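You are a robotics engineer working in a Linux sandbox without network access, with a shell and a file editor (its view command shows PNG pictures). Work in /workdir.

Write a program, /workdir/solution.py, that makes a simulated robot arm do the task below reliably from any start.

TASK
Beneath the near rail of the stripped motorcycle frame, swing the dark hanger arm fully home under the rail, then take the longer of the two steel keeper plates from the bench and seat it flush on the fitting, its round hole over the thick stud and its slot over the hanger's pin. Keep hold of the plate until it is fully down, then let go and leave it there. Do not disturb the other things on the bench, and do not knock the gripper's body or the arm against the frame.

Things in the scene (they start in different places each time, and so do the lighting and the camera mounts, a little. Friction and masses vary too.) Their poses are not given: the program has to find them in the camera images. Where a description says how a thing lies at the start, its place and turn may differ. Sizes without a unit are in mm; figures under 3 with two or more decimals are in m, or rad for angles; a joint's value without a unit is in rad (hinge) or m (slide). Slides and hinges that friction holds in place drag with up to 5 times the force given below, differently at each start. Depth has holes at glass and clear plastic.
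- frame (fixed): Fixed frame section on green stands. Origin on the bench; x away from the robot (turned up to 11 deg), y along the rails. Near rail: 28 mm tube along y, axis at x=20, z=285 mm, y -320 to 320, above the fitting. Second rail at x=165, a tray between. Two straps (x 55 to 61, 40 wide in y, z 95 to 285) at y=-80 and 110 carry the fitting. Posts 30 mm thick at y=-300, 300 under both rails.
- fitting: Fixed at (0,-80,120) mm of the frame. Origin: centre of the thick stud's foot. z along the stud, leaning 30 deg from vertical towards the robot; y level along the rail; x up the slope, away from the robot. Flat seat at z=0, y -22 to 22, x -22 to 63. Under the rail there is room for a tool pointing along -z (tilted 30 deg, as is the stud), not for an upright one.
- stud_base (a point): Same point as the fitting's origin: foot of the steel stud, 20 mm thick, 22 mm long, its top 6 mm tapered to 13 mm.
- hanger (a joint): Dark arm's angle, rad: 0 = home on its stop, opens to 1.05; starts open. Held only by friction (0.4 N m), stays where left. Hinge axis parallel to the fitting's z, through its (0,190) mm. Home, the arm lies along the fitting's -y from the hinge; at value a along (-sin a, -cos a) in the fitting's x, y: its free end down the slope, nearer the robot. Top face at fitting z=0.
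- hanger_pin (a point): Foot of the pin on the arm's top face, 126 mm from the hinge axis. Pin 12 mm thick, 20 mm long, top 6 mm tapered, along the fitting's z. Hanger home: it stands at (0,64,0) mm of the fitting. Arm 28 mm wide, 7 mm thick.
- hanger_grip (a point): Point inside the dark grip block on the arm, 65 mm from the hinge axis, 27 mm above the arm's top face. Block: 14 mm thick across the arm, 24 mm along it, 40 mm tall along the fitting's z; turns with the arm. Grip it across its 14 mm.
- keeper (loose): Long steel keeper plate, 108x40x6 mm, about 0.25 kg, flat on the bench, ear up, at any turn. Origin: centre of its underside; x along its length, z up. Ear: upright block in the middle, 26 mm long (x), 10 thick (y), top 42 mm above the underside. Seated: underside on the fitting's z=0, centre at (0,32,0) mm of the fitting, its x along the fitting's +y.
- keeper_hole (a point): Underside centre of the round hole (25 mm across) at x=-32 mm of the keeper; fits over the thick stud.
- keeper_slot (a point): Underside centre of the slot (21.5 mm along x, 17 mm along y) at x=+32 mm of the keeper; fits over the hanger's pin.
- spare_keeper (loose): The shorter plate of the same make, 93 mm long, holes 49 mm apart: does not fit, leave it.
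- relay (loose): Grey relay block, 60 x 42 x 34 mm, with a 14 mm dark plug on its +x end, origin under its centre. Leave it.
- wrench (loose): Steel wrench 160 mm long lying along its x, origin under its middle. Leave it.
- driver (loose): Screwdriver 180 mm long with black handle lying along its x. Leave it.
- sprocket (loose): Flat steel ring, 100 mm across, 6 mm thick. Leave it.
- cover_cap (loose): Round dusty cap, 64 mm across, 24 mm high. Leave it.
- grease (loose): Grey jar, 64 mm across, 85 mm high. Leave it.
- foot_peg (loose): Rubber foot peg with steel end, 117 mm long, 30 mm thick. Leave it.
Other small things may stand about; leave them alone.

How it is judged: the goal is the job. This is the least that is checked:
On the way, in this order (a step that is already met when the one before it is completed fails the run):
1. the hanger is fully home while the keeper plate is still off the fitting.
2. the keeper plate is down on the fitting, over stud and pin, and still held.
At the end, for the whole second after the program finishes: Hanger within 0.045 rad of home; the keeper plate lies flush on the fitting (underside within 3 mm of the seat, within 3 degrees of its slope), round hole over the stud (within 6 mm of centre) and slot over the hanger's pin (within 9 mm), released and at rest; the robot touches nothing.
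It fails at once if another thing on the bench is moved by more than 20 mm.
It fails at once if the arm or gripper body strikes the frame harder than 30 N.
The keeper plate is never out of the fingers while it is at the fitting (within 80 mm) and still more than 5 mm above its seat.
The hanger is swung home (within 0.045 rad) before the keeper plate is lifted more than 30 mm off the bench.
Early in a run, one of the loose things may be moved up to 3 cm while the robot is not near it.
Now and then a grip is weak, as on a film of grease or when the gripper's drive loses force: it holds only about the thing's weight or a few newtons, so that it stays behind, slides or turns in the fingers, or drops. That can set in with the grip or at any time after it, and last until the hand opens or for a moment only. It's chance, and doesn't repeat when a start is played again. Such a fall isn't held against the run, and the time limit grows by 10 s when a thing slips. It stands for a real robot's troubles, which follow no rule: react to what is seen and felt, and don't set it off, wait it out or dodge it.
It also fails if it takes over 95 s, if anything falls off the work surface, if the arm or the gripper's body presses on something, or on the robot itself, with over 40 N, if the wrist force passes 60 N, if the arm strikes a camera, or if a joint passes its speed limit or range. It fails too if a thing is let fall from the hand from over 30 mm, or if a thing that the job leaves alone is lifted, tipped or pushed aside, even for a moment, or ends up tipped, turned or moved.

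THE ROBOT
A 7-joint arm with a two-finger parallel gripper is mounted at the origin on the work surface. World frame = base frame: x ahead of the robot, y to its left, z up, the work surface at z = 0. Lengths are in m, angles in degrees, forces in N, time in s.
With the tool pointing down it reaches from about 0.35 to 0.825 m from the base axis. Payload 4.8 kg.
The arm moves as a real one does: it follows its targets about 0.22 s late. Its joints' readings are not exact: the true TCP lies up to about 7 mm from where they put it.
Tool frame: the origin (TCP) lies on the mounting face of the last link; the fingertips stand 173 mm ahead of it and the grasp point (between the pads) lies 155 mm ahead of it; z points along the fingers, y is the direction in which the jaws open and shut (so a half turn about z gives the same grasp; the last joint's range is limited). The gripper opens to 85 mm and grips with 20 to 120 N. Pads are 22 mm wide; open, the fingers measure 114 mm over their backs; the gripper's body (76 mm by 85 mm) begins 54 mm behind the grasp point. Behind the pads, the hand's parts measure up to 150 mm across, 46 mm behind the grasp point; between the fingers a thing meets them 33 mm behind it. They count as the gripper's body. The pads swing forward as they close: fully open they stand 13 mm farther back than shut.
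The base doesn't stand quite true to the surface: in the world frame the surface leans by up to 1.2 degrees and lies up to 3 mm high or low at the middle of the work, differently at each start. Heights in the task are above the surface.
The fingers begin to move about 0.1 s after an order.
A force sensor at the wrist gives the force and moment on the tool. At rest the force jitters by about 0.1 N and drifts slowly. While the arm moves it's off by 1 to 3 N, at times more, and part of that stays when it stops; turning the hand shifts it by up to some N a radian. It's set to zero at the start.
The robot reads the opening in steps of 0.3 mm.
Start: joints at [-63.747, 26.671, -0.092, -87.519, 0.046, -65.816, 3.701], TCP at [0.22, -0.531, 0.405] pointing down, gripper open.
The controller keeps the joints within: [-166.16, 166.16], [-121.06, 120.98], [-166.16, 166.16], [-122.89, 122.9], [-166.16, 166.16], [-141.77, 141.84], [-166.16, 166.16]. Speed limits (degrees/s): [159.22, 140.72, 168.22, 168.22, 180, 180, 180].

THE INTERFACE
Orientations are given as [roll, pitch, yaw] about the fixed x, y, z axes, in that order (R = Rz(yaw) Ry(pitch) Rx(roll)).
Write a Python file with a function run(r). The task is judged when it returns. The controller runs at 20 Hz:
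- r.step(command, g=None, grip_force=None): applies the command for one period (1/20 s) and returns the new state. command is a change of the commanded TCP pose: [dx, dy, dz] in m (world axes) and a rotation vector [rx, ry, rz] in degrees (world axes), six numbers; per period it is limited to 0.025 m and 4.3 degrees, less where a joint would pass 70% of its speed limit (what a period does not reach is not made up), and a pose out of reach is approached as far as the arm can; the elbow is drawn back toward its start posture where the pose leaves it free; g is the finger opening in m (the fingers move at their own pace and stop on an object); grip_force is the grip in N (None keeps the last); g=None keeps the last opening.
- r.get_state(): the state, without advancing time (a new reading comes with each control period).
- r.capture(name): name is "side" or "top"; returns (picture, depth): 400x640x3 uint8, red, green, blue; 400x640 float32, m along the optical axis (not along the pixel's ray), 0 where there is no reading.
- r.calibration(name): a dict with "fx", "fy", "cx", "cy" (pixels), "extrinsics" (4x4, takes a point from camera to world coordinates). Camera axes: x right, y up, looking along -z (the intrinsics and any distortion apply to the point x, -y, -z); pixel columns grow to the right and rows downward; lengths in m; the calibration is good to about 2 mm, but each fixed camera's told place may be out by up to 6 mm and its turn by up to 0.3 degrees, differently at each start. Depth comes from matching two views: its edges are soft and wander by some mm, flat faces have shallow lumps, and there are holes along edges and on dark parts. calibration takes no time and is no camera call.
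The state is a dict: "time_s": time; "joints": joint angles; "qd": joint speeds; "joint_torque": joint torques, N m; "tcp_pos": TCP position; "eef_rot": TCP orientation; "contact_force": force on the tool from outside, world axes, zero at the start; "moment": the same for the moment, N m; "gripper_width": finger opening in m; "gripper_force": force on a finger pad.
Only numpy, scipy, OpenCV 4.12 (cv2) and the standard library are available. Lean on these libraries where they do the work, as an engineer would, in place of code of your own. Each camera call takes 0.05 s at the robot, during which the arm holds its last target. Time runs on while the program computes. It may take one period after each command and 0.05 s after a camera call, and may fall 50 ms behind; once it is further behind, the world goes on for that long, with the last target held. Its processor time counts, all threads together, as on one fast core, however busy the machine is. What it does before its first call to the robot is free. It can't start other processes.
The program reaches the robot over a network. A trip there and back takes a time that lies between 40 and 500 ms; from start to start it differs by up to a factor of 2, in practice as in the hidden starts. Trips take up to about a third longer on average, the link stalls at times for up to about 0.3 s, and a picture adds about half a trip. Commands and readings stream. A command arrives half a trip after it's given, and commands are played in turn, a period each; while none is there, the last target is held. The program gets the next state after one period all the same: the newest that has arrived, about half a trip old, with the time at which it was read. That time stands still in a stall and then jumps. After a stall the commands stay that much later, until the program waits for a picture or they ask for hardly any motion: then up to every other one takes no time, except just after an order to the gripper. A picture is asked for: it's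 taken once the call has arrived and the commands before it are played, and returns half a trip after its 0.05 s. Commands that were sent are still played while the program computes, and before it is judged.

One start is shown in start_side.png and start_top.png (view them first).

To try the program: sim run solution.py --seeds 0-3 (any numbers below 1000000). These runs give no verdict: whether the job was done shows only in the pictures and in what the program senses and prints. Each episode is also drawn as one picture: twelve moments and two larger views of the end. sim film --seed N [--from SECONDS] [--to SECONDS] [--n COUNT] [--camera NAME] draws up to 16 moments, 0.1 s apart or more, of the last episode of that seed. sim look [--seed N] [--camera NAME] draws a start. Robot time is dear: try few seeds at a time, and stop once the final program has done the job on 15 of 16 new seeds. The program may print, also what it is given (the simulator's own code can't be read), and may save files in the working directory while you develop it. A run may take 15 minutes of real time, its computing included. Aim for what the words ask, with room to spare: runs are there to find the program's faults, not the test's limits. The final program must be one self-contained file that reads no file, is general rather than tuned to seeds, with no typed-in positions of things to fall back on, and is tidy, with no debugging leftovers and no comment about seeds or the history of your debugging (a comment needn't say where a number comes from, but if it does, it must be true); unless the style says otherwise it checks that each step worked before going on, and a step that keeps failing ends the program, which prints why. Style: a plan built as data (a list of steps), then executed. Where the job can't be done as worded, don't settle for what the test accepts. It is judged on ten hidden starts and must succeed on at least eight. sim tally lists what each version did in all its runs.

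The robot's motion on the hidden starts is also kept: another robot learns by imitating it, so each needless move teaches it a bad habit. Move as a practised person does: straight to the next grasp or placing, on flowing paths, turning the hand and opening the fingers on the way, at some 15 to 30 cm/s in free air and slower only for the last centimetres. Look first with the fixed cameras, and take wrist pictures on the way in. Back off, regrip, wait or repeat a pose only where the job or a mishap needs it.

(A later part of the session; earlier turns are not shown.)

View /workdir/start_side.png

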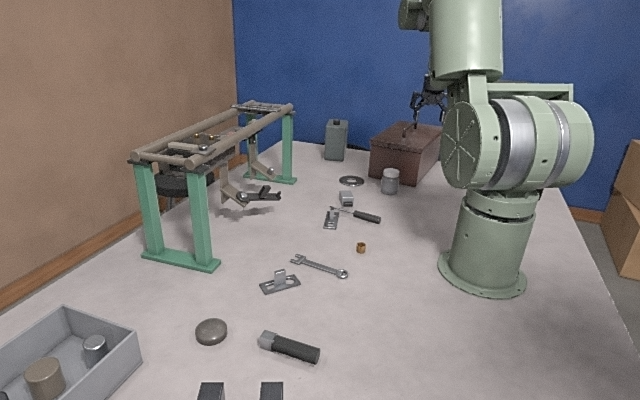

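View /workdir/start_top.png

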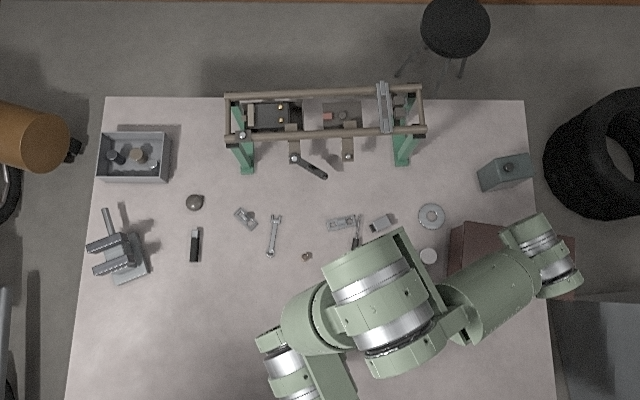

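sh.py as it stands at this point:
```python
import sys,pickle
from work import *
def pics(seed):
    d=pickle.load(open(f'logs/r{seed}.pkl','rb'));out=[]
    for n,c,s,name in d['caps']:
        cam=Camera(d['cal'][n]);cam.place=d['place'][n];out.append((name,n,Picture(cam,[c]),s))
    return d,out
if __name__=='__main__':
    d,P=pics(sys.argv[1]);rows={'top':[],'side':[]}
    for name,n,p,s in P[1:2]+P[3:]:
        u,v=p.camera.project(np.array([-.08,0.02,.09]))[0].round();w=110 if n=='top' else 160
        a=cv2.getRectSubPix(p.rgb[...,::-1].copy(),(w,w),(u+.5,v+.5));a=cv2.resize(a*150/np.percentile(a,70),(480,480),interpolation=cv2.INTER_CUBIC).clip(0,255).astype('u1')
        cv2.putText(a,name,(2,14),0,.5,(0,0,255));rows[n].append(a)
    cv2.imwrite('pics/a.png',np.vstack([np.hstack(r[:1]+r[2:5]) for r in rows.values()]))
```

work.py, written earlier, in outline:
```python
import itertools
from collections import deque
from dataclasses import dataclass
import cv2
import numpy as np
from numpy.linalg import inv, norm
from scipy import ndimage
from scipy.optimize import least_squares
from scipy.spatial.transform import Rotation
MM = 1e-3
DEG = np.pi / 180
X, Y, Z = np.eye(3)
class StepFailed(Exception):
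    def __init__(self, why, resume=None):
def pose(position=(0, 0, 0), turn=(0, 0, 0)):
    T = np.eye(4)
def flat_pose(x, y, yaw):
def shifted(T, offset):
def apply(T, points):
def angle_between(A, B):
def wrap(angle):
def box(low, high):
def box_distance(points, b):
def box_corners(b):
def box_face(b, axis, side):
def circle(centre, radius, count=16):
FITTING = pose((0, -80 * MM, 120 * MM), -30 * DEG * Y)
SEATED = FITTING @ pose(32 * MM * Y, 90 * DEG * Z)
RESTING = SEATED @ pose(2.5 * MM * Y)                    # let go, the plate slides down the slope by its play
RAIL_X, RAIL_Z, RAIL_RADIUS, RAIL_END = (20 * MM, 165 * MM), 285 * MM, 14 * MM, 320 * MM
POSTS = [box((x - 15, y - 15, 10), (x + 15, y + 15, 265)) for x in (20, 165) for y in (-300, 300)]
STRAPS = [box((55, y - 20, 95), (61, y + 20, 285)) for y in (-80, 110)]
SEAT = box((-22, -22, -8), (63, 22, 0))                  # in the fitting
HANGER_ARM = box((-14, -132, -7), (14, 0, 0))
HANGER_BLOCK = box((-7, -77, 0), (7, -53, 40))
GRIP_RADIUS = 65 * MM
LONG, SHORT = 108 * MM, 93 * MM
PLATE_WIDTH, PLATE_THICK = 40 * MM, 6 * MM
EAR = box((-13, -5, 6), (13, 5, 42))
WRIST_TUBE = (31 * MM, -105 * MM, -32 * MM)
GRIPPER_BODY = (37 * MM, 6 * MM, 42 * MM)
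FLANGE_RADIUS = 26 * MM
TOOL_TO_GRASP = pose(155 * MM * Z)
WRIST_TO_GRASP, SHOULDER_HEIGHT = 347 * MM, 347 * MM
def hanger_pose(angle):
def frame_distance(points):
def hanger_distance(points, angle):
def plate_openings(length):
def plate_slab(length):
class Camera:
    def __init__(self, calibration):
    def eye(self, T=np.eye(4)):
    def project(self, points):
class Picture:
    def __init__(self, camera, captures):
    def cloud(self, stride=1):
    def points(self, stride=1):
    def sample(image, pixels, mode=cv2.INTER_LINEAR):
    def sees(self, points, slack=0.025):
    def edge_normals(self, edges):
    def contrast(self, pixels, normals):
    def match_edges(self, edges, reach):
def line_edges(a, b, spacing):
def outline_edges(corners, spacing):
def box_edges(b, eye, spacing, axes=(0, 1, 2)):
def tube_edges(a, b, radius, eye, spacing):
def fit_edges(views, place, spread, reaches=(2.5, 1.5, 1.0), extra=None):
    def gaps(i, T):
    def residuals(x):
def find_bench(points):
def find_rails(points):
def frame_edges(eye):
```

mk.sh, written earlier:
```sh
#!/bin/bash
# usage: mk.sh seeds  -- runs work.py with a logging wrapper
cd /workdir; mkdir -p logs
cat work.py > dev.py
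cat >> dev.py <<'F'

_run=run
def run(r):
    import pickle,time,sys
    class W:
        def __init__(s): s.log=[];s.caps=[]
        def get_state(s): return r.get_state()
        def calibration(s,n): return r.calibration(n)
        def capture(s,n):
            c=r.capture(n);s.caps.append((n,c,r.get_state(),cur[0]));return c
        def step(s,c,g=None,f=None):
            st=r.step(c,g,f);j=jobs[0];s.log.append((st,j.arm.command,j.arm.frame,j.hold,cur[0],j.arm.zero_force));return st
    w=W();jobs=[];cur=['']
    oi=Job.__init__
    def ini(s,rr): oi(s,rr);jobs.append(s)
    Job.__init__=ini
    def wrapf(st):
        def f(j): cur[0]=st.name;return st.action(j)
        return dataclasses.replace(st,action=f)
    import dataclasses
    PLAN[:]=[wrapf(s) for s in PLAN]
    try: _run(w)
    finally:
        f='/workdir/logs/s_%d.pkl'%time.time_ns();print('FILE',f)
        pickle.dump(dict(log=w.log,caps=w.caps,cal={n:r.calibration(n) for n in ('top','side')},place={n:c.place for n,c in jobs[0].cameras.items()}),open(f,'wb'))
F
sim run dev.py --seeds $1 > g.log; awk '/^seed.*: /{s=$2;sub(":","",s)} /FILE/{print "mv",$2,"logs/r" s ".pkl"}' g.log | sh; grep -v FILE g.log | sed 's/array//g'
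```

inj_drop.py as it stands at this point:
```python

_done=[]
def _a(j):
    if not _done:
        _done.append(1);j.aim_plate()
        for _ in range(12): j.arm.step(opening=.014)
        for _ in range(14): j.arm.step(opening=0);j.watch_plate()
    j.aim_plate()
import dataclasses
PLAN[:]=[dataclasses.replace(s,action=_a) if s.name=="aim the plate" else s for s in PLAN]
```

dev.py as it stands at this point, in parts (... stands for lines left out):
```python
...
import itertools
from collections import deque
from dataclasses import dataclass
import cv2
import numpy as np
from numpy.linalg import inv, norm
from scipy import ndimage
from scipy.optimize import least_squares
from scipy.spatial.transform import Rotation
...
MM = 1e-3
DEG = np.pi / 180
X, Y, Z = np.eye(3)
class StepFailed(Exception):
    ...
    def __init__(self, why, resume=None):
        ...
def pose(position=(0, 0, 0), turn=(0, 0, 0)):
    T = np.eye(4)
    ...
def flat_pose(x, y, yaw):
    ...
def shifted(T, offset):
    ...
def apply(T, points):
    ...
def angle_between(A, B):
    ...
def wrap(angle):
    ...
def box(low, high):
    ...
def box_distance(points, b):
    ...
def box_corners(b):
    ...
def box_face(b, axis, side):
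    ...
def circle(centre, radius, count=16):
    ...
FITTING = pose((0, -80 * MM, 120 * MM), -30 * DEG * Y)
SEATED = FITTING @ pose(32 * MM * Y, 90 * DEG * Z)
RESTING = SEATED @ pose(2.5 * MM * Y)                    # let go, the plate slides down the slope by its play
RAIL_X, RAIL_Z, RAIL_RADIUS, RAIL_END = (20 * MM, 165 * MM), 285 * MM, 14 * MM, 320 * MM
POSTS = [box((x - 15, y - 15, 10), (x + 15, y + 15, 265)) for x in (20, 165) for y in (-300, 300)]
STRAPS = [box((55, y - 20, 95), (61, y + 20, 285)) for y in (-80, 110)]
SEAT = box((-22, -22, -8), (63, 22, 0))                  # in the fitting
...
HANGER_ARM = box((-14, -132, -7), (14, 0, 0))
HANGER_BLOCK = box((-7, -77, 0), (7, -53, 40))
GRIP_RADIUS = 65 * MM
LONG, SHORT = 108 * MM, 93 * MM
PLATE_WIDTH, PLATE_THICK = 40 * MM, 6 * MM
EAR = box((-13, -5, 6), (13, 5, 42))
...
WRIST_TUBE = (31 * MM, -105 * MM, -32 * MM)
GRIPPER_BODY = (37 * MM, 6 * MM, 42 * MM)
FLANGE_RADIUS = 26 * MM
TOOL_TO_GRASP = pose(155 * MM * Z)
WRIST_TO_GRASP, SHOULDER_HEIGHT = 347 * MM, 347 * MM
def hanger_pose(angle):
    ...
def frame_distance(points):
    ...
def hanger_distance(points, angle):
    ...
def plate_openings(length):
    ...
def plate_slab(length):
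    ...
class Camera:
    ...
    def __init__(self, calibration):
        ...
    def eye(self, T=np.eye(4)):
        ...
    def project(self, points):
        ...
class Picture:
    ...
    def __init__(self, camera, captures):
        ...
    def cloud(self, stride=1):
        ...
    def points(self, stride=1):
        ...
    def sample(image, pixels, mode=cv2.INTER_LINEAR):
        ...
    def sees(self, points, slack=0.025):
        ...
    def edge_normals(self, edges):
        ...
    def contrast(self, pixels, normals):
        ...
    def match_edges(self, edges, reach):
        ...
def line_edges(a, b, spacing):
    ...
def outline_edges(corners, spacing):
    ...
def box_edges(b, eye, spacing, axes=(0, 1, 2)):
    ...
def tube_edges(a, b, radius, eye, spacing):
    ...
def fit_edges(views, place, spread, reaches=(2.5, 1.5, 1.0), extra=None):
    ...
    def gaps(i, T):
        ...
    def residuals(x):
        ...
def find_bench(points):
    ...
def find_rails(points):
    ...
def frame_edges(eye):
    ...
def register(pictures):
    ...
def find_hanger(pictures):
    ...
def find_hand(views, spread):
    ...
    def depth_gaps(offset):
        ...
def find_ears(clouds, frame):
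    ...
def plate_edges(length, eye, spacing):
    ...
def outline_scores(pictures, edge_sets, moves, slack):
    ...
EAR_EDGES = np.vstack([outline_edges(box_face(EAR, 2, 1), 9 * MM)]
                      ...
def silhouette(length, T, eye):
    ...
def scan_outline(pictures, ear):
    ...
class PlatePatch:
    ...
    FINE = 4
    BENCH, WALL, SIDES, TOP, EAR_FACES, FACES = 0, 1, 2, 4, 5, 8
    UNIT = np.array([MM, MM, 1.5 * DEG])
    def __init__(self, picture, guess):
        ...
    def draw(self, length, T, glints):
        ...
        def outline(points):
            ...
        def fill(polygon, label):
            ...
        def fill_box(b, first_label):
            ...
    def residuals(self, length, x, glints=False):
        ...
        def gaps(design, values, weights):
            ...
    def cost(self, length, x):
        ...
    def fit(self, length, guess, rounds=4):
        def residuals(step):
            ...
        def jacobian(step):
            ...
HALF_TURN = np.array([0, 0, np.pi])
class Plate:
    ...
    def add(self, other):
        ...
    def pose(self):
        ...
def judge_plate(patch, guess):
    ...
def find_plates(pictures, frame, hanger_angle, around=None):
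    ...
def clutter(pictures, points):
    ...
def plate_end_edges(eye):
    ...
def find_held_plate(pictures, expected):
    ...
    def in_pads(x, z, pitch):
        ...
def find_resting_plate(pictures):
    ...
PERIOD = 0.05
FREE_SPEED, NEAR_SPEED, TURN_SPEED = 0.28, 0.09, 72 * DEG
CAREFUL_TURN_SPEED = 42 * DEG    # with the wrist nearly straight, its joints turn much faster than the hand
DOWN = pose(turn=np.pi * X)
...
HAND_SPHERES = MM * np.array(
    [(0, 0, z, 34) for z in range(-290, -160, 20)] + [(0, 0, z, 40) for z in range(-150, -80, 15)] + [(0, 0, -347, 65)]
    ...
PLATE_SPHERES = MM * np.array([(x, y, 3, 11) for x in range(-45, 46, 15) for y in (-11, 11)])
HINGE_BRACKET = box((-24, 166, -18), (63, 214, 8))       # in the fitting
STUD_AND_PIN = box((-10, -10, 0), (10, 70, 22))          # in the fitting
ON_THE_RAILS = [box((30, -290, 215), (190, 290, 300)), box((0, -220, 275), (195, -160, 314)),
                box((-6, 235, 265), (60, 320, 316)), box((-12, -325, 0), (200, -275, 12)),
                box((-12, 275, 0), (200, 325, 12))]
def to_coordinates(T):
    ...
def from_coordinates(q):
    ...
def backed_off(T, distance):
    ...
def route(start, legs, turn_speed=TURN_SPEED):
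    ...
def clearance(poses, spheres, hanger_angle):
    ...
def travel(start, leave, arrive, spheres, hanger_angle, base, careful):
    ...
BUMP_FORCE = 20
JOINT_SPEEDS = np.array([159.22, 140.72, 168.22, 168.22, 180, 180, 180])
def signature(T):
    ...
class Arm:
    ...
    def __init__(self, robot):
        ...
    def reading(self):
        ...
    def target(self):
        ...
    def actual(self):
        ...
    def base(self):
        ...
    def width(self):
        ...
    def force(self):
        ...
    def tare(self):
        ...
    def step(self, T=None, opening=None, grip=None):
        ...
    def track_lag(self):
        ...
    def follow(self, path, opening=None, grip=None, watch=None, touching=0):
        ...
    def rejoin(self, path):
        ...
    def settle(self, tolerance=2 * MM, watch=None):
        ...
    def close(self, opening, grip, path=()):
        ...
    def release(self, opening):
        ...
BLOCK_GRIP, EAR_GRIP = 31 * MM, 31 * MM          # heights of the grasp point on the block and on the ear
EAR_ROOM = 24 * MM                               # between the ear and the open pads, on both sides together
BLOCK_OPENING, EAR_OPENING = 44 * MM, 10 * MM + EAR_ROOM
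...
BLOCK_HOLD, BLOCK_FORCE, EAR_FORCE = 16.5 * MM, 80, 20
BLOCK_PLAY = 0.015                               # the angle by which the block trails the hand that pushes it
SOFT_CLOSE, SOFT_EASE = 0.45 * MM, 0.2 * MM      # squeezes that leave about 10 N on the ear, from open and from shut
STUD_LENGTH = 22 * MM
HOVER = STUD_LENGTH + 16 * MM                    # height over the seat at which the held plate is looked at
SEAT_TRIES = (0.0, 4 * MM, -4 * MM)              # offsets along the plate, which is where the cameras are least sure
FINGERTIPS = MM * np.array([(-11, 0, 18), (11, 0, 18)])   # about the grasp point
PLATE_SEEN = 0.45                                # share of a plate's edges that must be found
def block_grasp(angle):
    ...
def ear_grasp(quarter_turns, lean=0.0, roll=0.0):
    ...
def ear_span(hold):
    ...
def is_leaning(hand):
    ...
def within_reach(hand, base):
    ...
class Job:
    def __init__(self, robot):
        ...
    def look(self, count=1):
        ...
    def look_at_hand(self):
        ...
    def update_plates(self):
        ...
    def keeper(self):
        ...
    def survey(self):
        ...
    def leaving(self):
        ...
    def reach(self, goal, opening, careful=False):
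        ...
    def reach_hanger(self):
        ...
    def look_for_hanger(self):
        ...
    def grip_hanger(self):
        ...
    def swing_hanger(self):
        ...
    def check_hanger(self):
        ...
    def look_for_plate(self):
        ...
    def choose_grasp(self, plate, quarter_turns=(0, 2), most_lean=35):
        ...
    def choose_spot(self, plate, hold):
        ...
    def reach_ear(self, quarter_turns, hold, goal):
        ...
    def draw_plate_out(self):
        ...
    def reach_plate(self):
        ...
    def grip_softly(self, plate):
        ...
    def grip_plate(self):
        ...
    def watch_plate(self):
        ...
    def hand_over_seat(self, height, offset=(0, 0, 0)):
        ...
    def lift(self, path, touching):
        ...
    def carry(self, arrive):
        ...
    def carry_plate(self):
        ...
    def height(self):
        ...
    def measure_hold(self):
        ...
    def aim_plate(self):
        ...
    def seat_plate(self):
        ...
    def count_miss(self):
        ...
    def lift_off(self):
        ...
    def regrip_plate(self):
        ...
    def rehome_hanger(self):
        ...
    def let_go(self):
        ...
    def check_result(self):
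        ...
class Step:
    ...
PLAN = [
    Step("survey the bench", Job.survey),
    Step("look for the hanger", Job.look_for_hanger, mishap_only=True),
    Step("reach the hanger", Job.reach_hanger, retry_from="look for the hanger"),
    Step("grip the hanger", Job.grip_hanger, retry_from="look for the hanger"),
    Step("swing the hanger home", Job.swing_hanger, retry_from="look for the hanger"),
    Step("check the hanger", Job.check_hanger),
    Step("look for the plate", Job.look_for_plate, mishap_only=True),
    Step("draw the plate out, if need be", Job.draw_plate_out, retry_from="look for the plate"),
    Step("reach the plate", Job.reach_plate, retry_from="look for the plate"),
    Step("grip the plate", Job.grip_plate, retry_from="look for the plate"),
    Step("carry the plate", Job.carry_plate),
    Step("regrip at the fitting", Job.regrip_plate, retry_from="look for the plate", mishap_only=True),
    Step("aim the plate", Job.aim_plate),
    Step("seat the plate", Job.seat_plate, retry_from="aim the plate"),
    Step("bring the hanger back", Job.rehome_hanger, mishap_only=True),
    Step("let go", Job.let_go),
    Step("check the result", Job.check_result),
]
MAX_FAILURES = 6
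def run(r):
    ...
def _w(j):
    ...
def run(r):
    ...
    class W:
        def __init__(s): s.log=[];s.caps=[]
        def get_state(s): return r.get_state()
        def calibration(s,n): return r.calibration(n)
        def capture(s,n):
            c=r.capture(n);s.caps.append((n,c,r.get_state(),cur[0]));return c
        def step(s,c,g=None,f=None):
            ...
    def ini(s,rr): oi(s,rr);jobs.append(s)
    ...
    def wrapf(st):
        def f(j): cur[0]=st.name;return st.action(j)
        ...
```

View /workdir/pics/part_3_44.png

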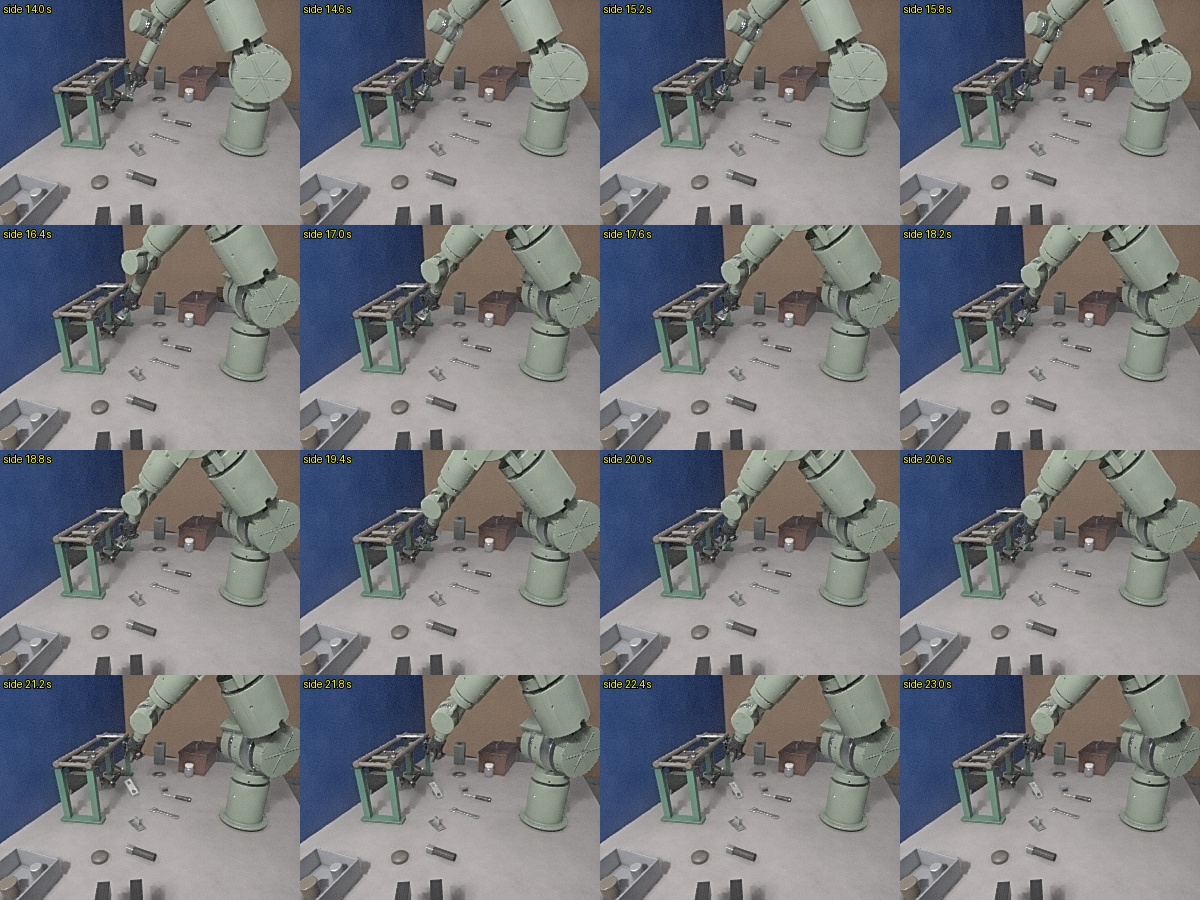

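```bash
cd /workdir && sed -i "s/c=r.capture(n);s.caps.append((n,c,r.get_state(),cur\[0\]));return c/c=r.capture(n);s.caps+=[(n,c,r.get_state(),cur[0])][:len(s.caps)<30];return c/" mk.sh && cat > inj_stop.py <<'F'

def _a(j):
    for _ in range(3):
        h=j.hold;j.measure_hold();j.hold=h
    raise SystemExit
import dataclasses
PLAN[:]=[dataclasses.replace(s,action=_a) if s.name=="aim the plate" else s for s in PLAN]
F
cat inj_flip.py inj_stop.py > inj.py; ./mk.sh 44 inj.py | grep -v 'drawn\|printed' | tail -12
```

```bash
cd /workdir && cat > t27.py <<'F'
from sh import *
import work,multiprocessing as mp
np.set_printoptions(precision=1,suppress=True,linewidth=200)
SEEDS=(12,20,29,30,31,32,33,34,35,36,37,1023,40,41,42,43,44,45,46,6,14)
def case(seed):
    d,P=pics(seed);ps=[(p,s) for name,n,p,s in P if name=='aim the plate']
    first=[Picture(P[i][2].camera,[d['caps'][i][1],d['caps'][i+1][1]]) for i in (0,2)]
    L=d['log'];k=max(i for i,l in enumerate(L) if l[4]=='carry the plate' and l[0]['time_s']<ps[0][1]['time_s']);hold0=L[k][3];fr=L[min(k+1,len(L)-1)][2]
    rd=lambda s:inv(fr)@pose(s['tcp_pos'],Rotation.from_euler('xyz',s['eef_rot'],degrees=True).as_rotvec())@TOOL_TO_GRASP
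    exp=rd(ps[1][1])@inv(hold0);last=[l for l in L if l[4]=='seat the plate'];true=np.full(3,np.nan)
    if last and seed not in(14,37,45): fr=last[-1][2];true=-(inv(SEATED)@rd(last[-1][0])@inv(hold0))[:3,3]*1e3
    return [p for p,_ in ps[:2]],first,exp,true
class New:
    def __init__(s,p,b): s.__dict__.update(p.__dict__);s.p=p;s.d=Picture.__new__(Picture);s.d.soft_tone=p.soft_tone-b.soft_tone;s.edge_normals=p.edge_normals;s.sees=p.sees
    def contrast(s,a,b): return np.minimum(s.p.contrast(a,b),s.d.contrast(a,b))
pitches=np.arange(-36,37,3)*DEG;slides=np.mgrid[-6:7,0:1,-10:5].reshape(3,-1).T*2*MM
FACE=np.array([(x,y,3) for x in(-50,-42,-34,-26,26,34,42,50) for y in(-15,-8,0,8,15)])*MM
def tables(P,first,exp):
    ip=lambda pitch:exp@pose((0,0,EAR_GRIP),pitch*Y)@pose(-EAR_GRIP*Z)
    sets=[np.array([apply(ip(q),plate_end_edges(p.camera.eye(exp))) for q in pitches]) for p in P];mv=slides@exp[:3,:3].T
    A=outline_scores(P,sets,mv,.035);B=outline_scores([New(p,b) for p,b in zip(P,first)],sets,mv,.035)
    G=np.array([apply(ip(q),FACE) for q in pitches])[:,None]+mv[None,:,None];th=0;n=0
    for p in P:
        pix,dep=p.camera.project(G.reshape(len(pitches),-1,3));D=p.sample(p.depth,pix,cv2.INTER_NEAREST).reshape(G.shape[:3]);dep=dep.reshape(D.shape)
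        th=th+(D-dep>.05).sum(2);n=n+(D>dep-.035).sum(2)
    return A,B,th/(n+10)
pen=0.03*np.log1p((norm(slides,axis=1)/.008)**2+(pitches[:,None]/(6*DEG))**2);m=slides[:,2]==0
def dec(S):
    lv=S[12,m];S=S-pen;i,j=np.unravel_index(S.argmax(),S.shape);a=slides[m,0]
    return (S.max()-lv.max())*100,pitches[i]/DEG,slides[j,2]*1e3,np.average(a,weights=np.exp(lv/.02-.5*(a/.0045)**2))*1e3
def one(seed):
    P,first,exp,true=case(seed);o=[]
    for sel in (slice(0,2),slice(1,2)):
        r=[]
        for e in (exp,exp@pose((0,0,EAR_GRIP),24*DEG*Y)@pose(-EAR_GRIP*Z),exp@pose((0,0,EAR_GRIP+.008),-15*DEG*Y)@pose(-EAR_GRIP*Z)):
            A,B,T=tables(P[sel],first[sel],e);r.append([dec(S) for S in (A,B,B-.3*T)])
        o.append(r)
    return np.array(o),true
if __name__=='__main__':
    R=mp.Pool(4).map(one,SEEDS)
    for v in (0,1):
        print('both' if v==0 else 'side')
        for s,(o,t) in zip(SEEDS,R): print(f'{s:4}','gain0',o[v,0,:,0],'x',o[v,0,:,3],t[0].round(1),'| +24:',o[v,1,:,0],o[v,1,:,1],'| -15:',o[v,2,:,0],o[v,2,:,1])
        print(np.nanstd([o[v,0,:,3]-t[0] for o,t in R],0),np.nanmean([o[v,0,:,3]-t[0] for o,t in R],0))
F
OMP_NUM_THREADS=1 python3 t27.py
```

```text
    [8.26] reach the plate
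    grasp 2 0.0 0.0 0.014
    [10.51] grip the plate
    [11.02] carry the plate
    [14.36] aim the plate
    hand [-1.4 -1.3 -0.7] [0.   0.87] 93
    held [ 1.5 -0.7  1.4] [ 0.  -0.   0.7] 0.67
    hand [ 1.6 -1.3  1.9] [0.   0.91] 92
    held [ 3.5 -2.8  0.1] [ 0.  -0.1  2. ] 0.62
    hand [-0.6  1.2 -1. ] [0.   0.89] 92
    held [ 24.6  -0.2 -11.1] [  0.  -25.1  -0. ] 0.8
1 run
```

```text
both
  12 gain0 [-0.   0.8  1.5] x [3.7 4.5 4.3] 2.7 | +24: [-1.3 -1.7 -0.4] [-18. -15. -18.] | -15: [6.9 6.3 7.4] [12. 12. 15.]
  20 gain0 [ 0.6 -0.4 -0.1] x [4.6 4.8 4.8] 5.9 | +24: [ 9.4 13.1 14.7] [-21. -21. -21.] | -15: [12.1 13.1 15. ] [15. 12. 12.]
  29 gain0 [-0.1 -0.2 -0.2] x [1.7 1.8 1.8] 3.3 | +24: [7.4 7.4 8.2] [-21. -27. -27.] | -15: [12.  11.7 12.9] [12. 12. 12.]
  30 gain0 [-0.7 -0.7 -0.7] x [3.1 3.5 3.5] 1.7 | +24: [-2.8 -1.2 -0.9] [ 0. -9. -6.] | -15: [3.1 4.9 6.1] [6. 9. 9.]
  31 gain0 [-0.5  0.6  0.6] x [2.9 2.3 2.3] 4.3 | +24: [12.4 11.8 13.5] [-27. -27. -27.] | -15: [15.2 13.9 13.9] [ 0.  0. 12.]
  32 gain0 [2.1 1.9 1.9] x [-0.3 -0.1 -0.2] -2.2 | +24: [8.  6.2 7.2] [-15. -15. -15.] | -15: [ 9.3 10.2 13. ] [9. 9. 9.]
  33 gain0 [1.8 1.2 1.2] x [ 0.1 -0.7 -0.6] -0.7 | +24: [3.9 6.1 8.5] [-9. -9. -9.] | -15: [11.6 12.9 16.3] [9. 9. 9.]
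  34 gain0 [-0.2  0.3 -0.2] x [1.8 1.5 1.5] 1.4 | +24: [4.8 3.5 3.4] [-24. -21. -21.] | -15: [8.9 7.  8. ] [ 6. 12.  6.]
  35 gain0 [-0.7 -0.7 -0.7] x [1.7 1.8 1.8] 2.4 | +24: [0.6 0.4 1.2] [-6.  3. -9.] | -15: [1.9 2.4 5.4] [0. 0. 6.]
  36 gain0 [0.7 0.9 0.7] x [4.3 4.4 4.1] 5.5 | +24: [ 9.  12.7 14.3] [-27. -27. -24.] | -15: [6.3 5.7 7.9] [ 3. 12. 12.]
  37 gain0 [ 8.3  9.6 13.1] x [0.4 0.  0.3] nan | +24: [0.6 0.2 0.2] [-3. -3. -3.] | -15: [18.7 19.7 25.6] [0. 0. 0.]
1023 gain0 [-2.8 -2.8 -2.8] x [6.3 7.7 7.3] 8.6 | +24: [5.9 8.3 7.1] [-18. -18. -15.] | -15: [13.7 15.6 16.6] [ 6. 15. 12.]
  40 gain0 [0.8 0.  0. ] x [-0.   0.8  0.8] 0.0 | +24: [ 7.9  9.1 11.5] [-24. -24. -24.] | -15: [8.4 6.8 8.5] [ 9. 12. 12.]
  41 gain0 [1.1 1.1 1.1] x [-0.8 -0.7 -0.7] -1.0 | +24: [ 6.2  8.6 12.3] [-15. -15. -24.] | -15: [6.2 6.9 8. ] [12. 12. 12.]
  42 gain0 [1.3 0.3 0.3] x [0.9 1.  1. ] 0.7 | +24: [5.2 4.6 6.3] [-15. -21. -21.] | -15: [1.1 1.2 2.4] [15.  3. 15.]
  43 gain0 [-0.  -0.2 -0.2] x [1.4 1.7 1.9] -0.6 | +24: [3.2 3.3 8.6] [-24. -24. -24.] | -15: [1.3 2.4 6.2] [3. 0. 6.]
  44 gain0 [3.4 5.2 5.2] x [0.5 0.7 0.6] nan | +24: [-1.7  0.2  0. ] [ 3.  3. -3.] | -15: [13.6 12.2 12. ] [-3.  9. -3.]
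  45 gain0 [-0.7  0.2  0.2] x [-0.2  0.5  0.3] nan | +24: [2.6 4.4 5.7] [-15.  -9.  -9.] | -15: [ 8.7  8.7 11.4] [3. 3. 3.]
  46 gain0 [0. 0. 0.] x [0.4 0.  0.1] -1.2 | +24: [10.2 11.4 14.8] [-21. -21. -21.] | -15: [8.9 7.6 9.3] [6. 6. 6.]
   6 gain0 [0.  0.1 0.1] x [0.9 1.2 1.2] 0.7 | +24: [ 8.6 10.6 10.6] [-21. -21. -21.] | -15: [10.4 10.2 10.3] [12. 12. 12.]
  14 gain0 [1.2 0.8 0.8] x [4.3 4.5 4.8] nan | +24: [0.8 4.  5.9] [-3. -9. -9.] | -15: [-0.2 -0.3 -0.7] [0. 0. 0.]
[1.3 1.3 1.3] [0.1 0.2 0.2]
side
  12 gain0 [ 1.1 -0.2  0.8] x [1.5 1.6 1.6] 2.7 | +24: [1.6 3.4 3.7] [-3.  0.  0.] | -15: [12.3 11.2 14.3] [9. 9. 9.]
  20 gain0 [1.2 1.6 1.6] x [3.4 3.1 3.2] 5.9 | +24: [2.4 3.7 3.7] [ -9. -27. -27.] | -15: [19.7 20.3 21.1] [12. 12. 12.]
  29 gain0 [0.7 0.6 0.6] x [0.6 0.5 0.5] 3.3 | +24: [2.9 5.2 5.2] [-9. -9. -9.] | -15: [21.7 20.8 22.8] [ 3. 12. 12.]
  30 gain0 [-0.1  0.7  0.7] x [2.7 2.5 2.5] 1.7 | +24: [-2.8 -0.9  0.4] [ 0. 36. 36.] | -15: [3.7 4.  6.6] [ 0. 12. 12.]
  31 gain0 [0.3 0.  0. ] x [1.7 0.9 0.8] 4.3 | +24: [ 8.4 10.2 11.2] [-24. -24. -24.] | -15: [21.1 20.1 19.5] [12.  0. 15.]
  32 gain0 [4.6 5.6 5.6] x [2.4 2.6 2.4] -2.2 | +24: [0.8 2.1 3. ] [-3. -3. -3.] | -15: [20.3 20.5 22.6] [6. 9. 9.]
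  33 gain0 [2.9 4.4 4.4] x [0.8 0.  0. ] -0.7 | +24: [0.4 2.2 2.2] [0. 0. 0.] | -15: [18.4 20.5 25.9] [12. 12. 12.]
  34 gain0 [3.6 4.5 4. ] x [1.  0.9 1. ] 1.4 | +24: [4.6 5.3 7.5] [-33. -33. -33.] | -15: [16.3 18.3 20. ] [0. 0. 3.]
  35 gain0 [-0.2 -0.  -0. ] x [0.4 0.3 0.3] 2.4 | +24: [-0.3 -0.2 -0.2] [0. 0. 0.] | -15: [2.4 2.  5.5] [3. 3. 3.]
  36 gain0 [-1.6 -0.1  0.4] x [2.5 2.6 2. ] 5.5 | +24: [0.2 2.2 1.5] [ -3. -27. -27.] | -15: [ 9.6  9.1 11.5] [ 9. 12. 12.]
  37 gain0 [ 8.3  9.6 13.1] x [0.4 0.  0.3] nan | +24: [-1.3 -1.6 -1.6] [0. 0. 0.] | -15: [18.7 19.7 25.6] [0. 0. 0.]
1023 gain0 [-2.5 -2.8 -2.8] x [6.2 6.7 6.4] 8.6 | +24: [3.2 3.9 4.1] [-6. -6. -9.] | -15: [24.2 23.4 23.4] [0. 3. 3.]
  40 gain0 [-0.2 -0.2 -0.2] x [-1.3 -0.7 -0.7] 0.0 | +24: [4.3 5.9 7. ] [-3. -3. -3.] | -15: [ 7.8  8.8 13.7] [ 3. 15. 15.]
  41 gain0 [1.8 3.  3. ] x [-0.  -1.  -1.1] -1.0 | +24: [0.8 0.1 0.1] [0. 3. 3.] | -15: [19.6 21.4 20.6] [-9. -9. -9.]
  42 gain0 [0.3 0.9 0.9] x [2.7 1.9 1.8] 0.7 | +24: [0.9 4.1 5. ] [24. 33. 33.] | -15: [ 0.4 -0.4  2.4] [0. 0. 3.]
  43 gain0 [ 0.  -0.1 -0.1] x [1.2 1.4 1.8] -0.6 | +24: [-0.7 -1.2 -0.4] [  0. -12. -12.] | -15: [1.3 2.4 6.2] [3. 0. 6.]
  44 gain0 [3.4 5.2 5.2] x [0.5 0.7 0.6] nan | +24: [-1.7  0.2  0. ] [ 3.  3. -3.] | -15: [13.6 12.2 12. ] [-3.  9. -3.]
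  45 gain0 [-0.2  0.4  0.4] x [1.1 0.8 0.7] nan | +24: [1.2 0.7 0.7] [-3. -9. -9.] | -15: [13.5 13.8 17.7] [0. 3. 3.]
  46 gain0 [0.9 0.7 0.7] x [1.2 0.8 0.8] -1.2 | +24: [1.5 1.6 1.6] [-21. -21. -21.] | -15: [10.8  9.6 11.5] [6. 6. 6.]
   6 gain0 [1.4 1.2 1.3] x [2.3 2.2 2.2] 0.7 | +24: [ 8.  11.2 10.3] [-24. -24. -24.] | -15: [15.7 15.5 17.6] [15. 15. 15.]
  14 gain0 [ 0.7 -0.6 -0.6] x [2.8 3.3 4.1] nan | +24: [-0.2 -0.2 -0.2] [0. 0. 0.] | -15: [ 0.2 -0.2 -0.5] [-3.  0.  0.]
[2.2 2.2 2.2] [-0.1 -0.3 -0.3]
```

```bash
cd /workdir && cat > t28.py <<'F'
import t27
from t27 import *
t27.pitches=pitches=np.arange(-15,16,3)*DEG;t27.slides=slides=np.mgrid[-5:6,0:1,-11:3].reshape(3,-1).T*2*MM
m=slides[:,2]==0
pen=.02*(slides[:,0]/.009)**2+.02*(pitches[:,None]/(12*DEG))**2
def dec(S):
    S=S-pen;lv=S[5,m];i,j=np.unravel_index(S.argmax(),S.shape)
    return (S.max()-lv.max())*100,pitches[i]/DEG,slides[j,2]*1e3,slides[j,0]*1e3
def one(seed):
    P,first,exp,true=case(seed);o=[]
    for sel in (slice(0,2),slice(1,2)):
        r=[]
        for e in (exp,exp@pose(.010*Z),exp@pose(.018*Z),exp@pose((0,0,EAR_GRIP+.008),12*DEG*Y)@pose(-EAR_GRIP*Z)):
            A,B,T=tables(P[sel],first[sel],e);r.append([dec(S) for S in (A,B,A-.3*T,B-.3*T)])
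        o.append(r)
    return np.array(o)
if __name__=='__main__':
    R=mp.Pool(4).map(one,SEEDS);np.set_printoptions(formatter={'float':lambda v:f'{v:3.0f}'})
    for v in (0,1):
        print('both' if v==0 else 'side')
        for s,o in zip(SEEDS,R): print(f'{s:4}',*[f'| {o[v,k,:,0]} {o[v,k,3,1:]}' for k in range(4)])
    tiles=[]
    for seed in (37,44,32):
      P,first,exp,true=case(seed);p=P[1];u,v=p.camera.project(exp[:3,3])[0].round();w=56
      for TT in (None,exp,exp@pose((.025,0,-.0115),-26*DEG*Y)):
        a=cv2.getRectSubPix(p.rgb[...,::-1].copy(),(w,w),(u-.5,v-.5));a=cv2.resize(a*170/np.percentile(a,80),None,fx=7,fy=7,interpolation=cv2.INTER_CUBIC).clip(0,255).astype('u1')
        if TT is not None:
          for q in p.camera.project(apply(TT,plate_end_edges(p.camera.eye(TT))[:,0]))[0]: cv2.circle(a,tuple(((q-[u-w/2,v-w/2]+.5)*7).astype(int)),1,(0,0,255),-1)
        tiles.append(a)
    cv2.imwrite('pics/a.png',np.vstack([np.hstack(tiles[k:k+3]) for k in range(0,len(tiles),3)]))
F
OMP_NUM_THREADS=1 python3 t28.py
```

View /workdir/pics/a.png

```text
both
  12 | [  1   2   2   2] [  0   2   4] | [  8  10   9  10] [ -3 -10   4] | [ 16  17  20  22] [  3 -18   6] | [  5   6   5   6] [-12  -6   6]
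  20 | [  2   2   2   2] [ -3  -6   4] | [ 15  16  16  19] [ -3 -16   4] | [ 22  23  25  26] [ -3 -20   2] | [  5   6   5   6] [ -9 -10   8]
  29 | [  1   0   0   0] [  0   0   2] | [ 19  22  19  23] [  0 -10   2] | [ 27  27  29  28] [  0 -18   2] | [  5   7   5   7] [ -9  -6   4]
  30 | [  0   0   0   0] [  0   0   4] | [  7  11   8  12] [ -3 -12   4] | [ 13  16  15  18] [ -3 -20   4] | [  4   4   4   4] [ -9  -4   8]
  31 | [  0   2   0   2] [ -3   0   2] | [ 14  14  15  15] [ -3 -10   2] | [ 29  31  30  32] [  0 -16   2] | [  9  11  10  12] [-12  -4   6]
  32 | [  3   3   3   3] [ -3  -6  -2] | [ 15  15  17  18] [ -3 -16  -2] | [ 20  23  24  25] [  3 -22   0] | [  5   5   6   5] [ -9 -12   2]
  33 | [  2   2   2   2] [  0  -4  -2] | [ 14  14  16  16] [  0 -14  -2] | [ 13  13  17  17] [  0 -22  -2] | [  0   1   1   0] [  0  -2   4]
  34 | [  0   1   0   0] [  0   0   2] | [  5   5   6   5] [  0  -8   0] | [ 15  14  18  16] [  0 -16   0] | [  4   5   4   5] [ -9  -8   4]
  35 | [  0   0   0   0] [  3   4   8] | [  1   2   2   3] [  0 -10   4] | [  4   4   7   8] [  0 -18   4] | [  3   3   3   3] [  3  -2   6]
  36 | [  2   2   1   2] [ -3   0   2] | [  6  10   7  10] [ -3 -10   2] | [ 13  17  15  20] [ -3 -18   2] | [  3   6   3   5] [-15  -8   4]
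  37 | [  3   3   4   4] [-15  -8   4] | [ 12  13  13  13] [-12 -18   2] | [ 22  23  24  26] [ 12 -12   2] | [  0   1   1   1] [  6   4   6]
1023 | [  0   0   0   0] [  0   0  10] | [ 11  12  11  11] [ -3 -10   8] | [ 23  26  24  27] [  0 -16   8] | [  5   8   6   8] [ -9  -2  10]
  40 | [  1   0   1   0] [  0   0   0] | [ 12  12  12  12] [  3  -8   2] | [ 16  16  19  18] [  3 -16   2] | [  4   4   4   5] [-12  -6   2]
  41 | [  1   1   1   1] [  0   2  -2] | [  7   7   7   8] [  0  -8  -2] | [ 14  15  15  16] [  0 -16  -2] | [  2   2   2   2] [ -6  -4   2]
  42 | [  2   1   2   1] [  0  -2   0] | [  9   8  11  10] [  0 -12   0] | [ 15  14  18  17] [  0 -20   0] | [  6   5   6   5] [ -9  -8   2]
  43 | [  0   0   0   0] [  0  -2   0] | [  4   4   8   7] [  0 -12   0] | [  5   7  12  13] [  0 -20   0] | [  3   3   6   7] [-12 -10   2]
  44 | [  1   2   1   2] [ -6 -12  -4] | [ 10  13  10  12] [  0 -14  -2] | [ 16  21  17  21] [  0 -22  -2] | [  2   2   2   2] [ -6 -10   2]
  45 | [  0   2   0   2] [  6   2  -2] | [  3   3   3   3] [  6  -8  -2] | [ 11  12  11  12] [  6 -16  -2] | [  2   4   3   5] [ -3  -4   0]
  46 | [  0   1   0   1] [  3   2   2] | [  6   7   7   7] [ -6 -14   2] | [ 18  19  20  21] [  3 -16   2] | [  5   5   5   5] [ -9  -6   2]
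   6 | [  0   0   0   0] [  0   2   0] | [  9   9  10  10] [  0  -8   0] | [ 19  20  19  20] [  0 -16   0] | [  5   5   5   5] [-12  -8   2]
  14 | [  5   5   6   6] [  3  -6   2] | [  5   5   9   9] [  3 -16   4] | [  1   3   3   5] [  0 -22   4] | [  5   5   5   5] [ -3  -8   8]
side
  12 | [  2   1   3   2] [  3  -2  -4] | [ 17  20  18  21] [  6 -12  -4] | [ 20  25  23  28] [  6 -20  -4] | [  3   6   4   6] [  9   0   6]
  20 | [  4   2   4   2] [ -3  -6  -4] | [ 23  26  25  28] [ -3 -16  -4] | [ 29  30  30  32] [  0 -22  -2] | [  4   6   4   6] [-12 -14  -2]
  29 | [  1   1   1   1] [ -3  -4  -2] | [ 25  27  26  27] [ -3 -14  -2] | [ 32  30  34  32] [  0 -18   2] | [  1   2   1   2] [  0  -4   6]
  30 | [  1   2   1   2] [ -3  -2   4] | [  9  14  11  16] [ -3 -14   0] | [ 14  18  15  18] [ -3 -22   0] | [  6   4   6   5] [-15 -12   2]
  31 | [  1   0   1   0] [  0   2   2] | [ 13  13  15  16] [  0  -8   2] | [ 32  34  35  35] [  0 -16   2] | [  4   8   4   9] [-12  -6   4]
  32 | [  8   8   8   8] [ -6  -8  -2] | [ 23  24  26  27] [ -6 -18  -4] | [ 26  25  30  28] [  0 -22   0] | [  5   6   5   6] [-15 -16   0]
  33 | [  4   5   4   5] [  0  -4  -2] | [ 25  25  27  27] [  0 -14  -2] | [ 25  25  30  30] [  0 -22  -2] | [  5   4   5   4] [-12 -14  -2]
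  34 | [  5   6   5   6] [ -9  -2   4] | [  8  10  10  11] [ -9 -10   8] | [ 22  23  25  26] [-12 -20   6] | [  1   2   1   2] [ -9  -4   4]
  35 | [  1   0   1   0] [  0  -2  -2] | [  2   2   3   3] [  6  -8   0] | [  5   4   8   8] [  6 -16   0] | [  2   3   2   3] [  3  -6   0]
  36 | [  3   2   2   1] [ -3   0   2] | [ 12  17  11  16] [ -3 -10   2] | [ 20  23  23  27] [ -3 -18   2] | [  3   6   3   5] [-15  -8   4]
  37 | [  3   3   4   4] [-15  -8   4] | [ 12  13  13  13] [-12 -18   2] | [ 22  23  24  26] [ 12 -14  -2] | [  1   1   2   2] [ 12   2   0]
1023 | [  0   0   0   0] [  0   0  10] | [ 21  22  19  20] [  0 -10  10] | [ 28  28  29  29] [  6 -18   6] | [  4   3   4   4] [  3  -2  10]
  40 | [  0   0   0   0] [  0  -2  -4] | [ 16  19  17  18] [  0 -12  -4] | [ 21  22  25  26] [  3 -18  -2] | [  1   1   2   2] [  6   2   4]
  41 | [  2   1   2   1] [ -9  -4   0] | [  9   9   9   9] [ -9 -14   0] | [ 18  19  19  19] [ -9 -22   0] | [  2   1   2   1] [ -3  -8  -6]
  42 | [  1   2   1   2] [  0  -2   0] | [  9   7  10   8] [  0 -12   0] | [ 10   8  13  11] [  0 -22  -2] | [  7   6   7   6] [-12 -14  -2]
  43 | [  0   0   0   0] [  0  -2   0] | [  4   4   8   8] [  0 -12   0] | [  5   6  12  13] [  0 -20   0] | [  1   0   2   2] [ -6  -6   0]
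  44 | [  1   2   1   2] [ -6 -12  -4] | [ 10  13  10  12] [  0 -14  -2] | [ 16  21  17  21] [  0 -22  -2] | [  2   2   2   2] [ -6 -10   2]
  45 | [  0   1   0   1] [  0   4   2] | [  3   3   3   3] [  0  -6   2] | [ 17  18  17  18] [  9 -12   4] | [  0   0   0   0] [  0   0   4]
  46 | [  1   1   1   1] [ -3   0   6] | [  5   5   5   5] [ -3 -12   2] | [ 18  18  20  20] [  3 -14   6] | [  2   2   2   2] [ -9  -2   8]
   6 | [  2   2   2   2] [  0   4   8] | [  4   5   5   6] [  0  -6   8] | [ 20  22  19  21] [  0 -14   8] | [  3   4   4   4] [ -6   2   8]
  14 | [  6   5   6   4] [ -3 -18  -4] | [  3   4   5   6] [  3 -22   2] | [  0   2   1   3] [  6 -22   2] | [  3   4   4   4] [  3 -10   0]
```

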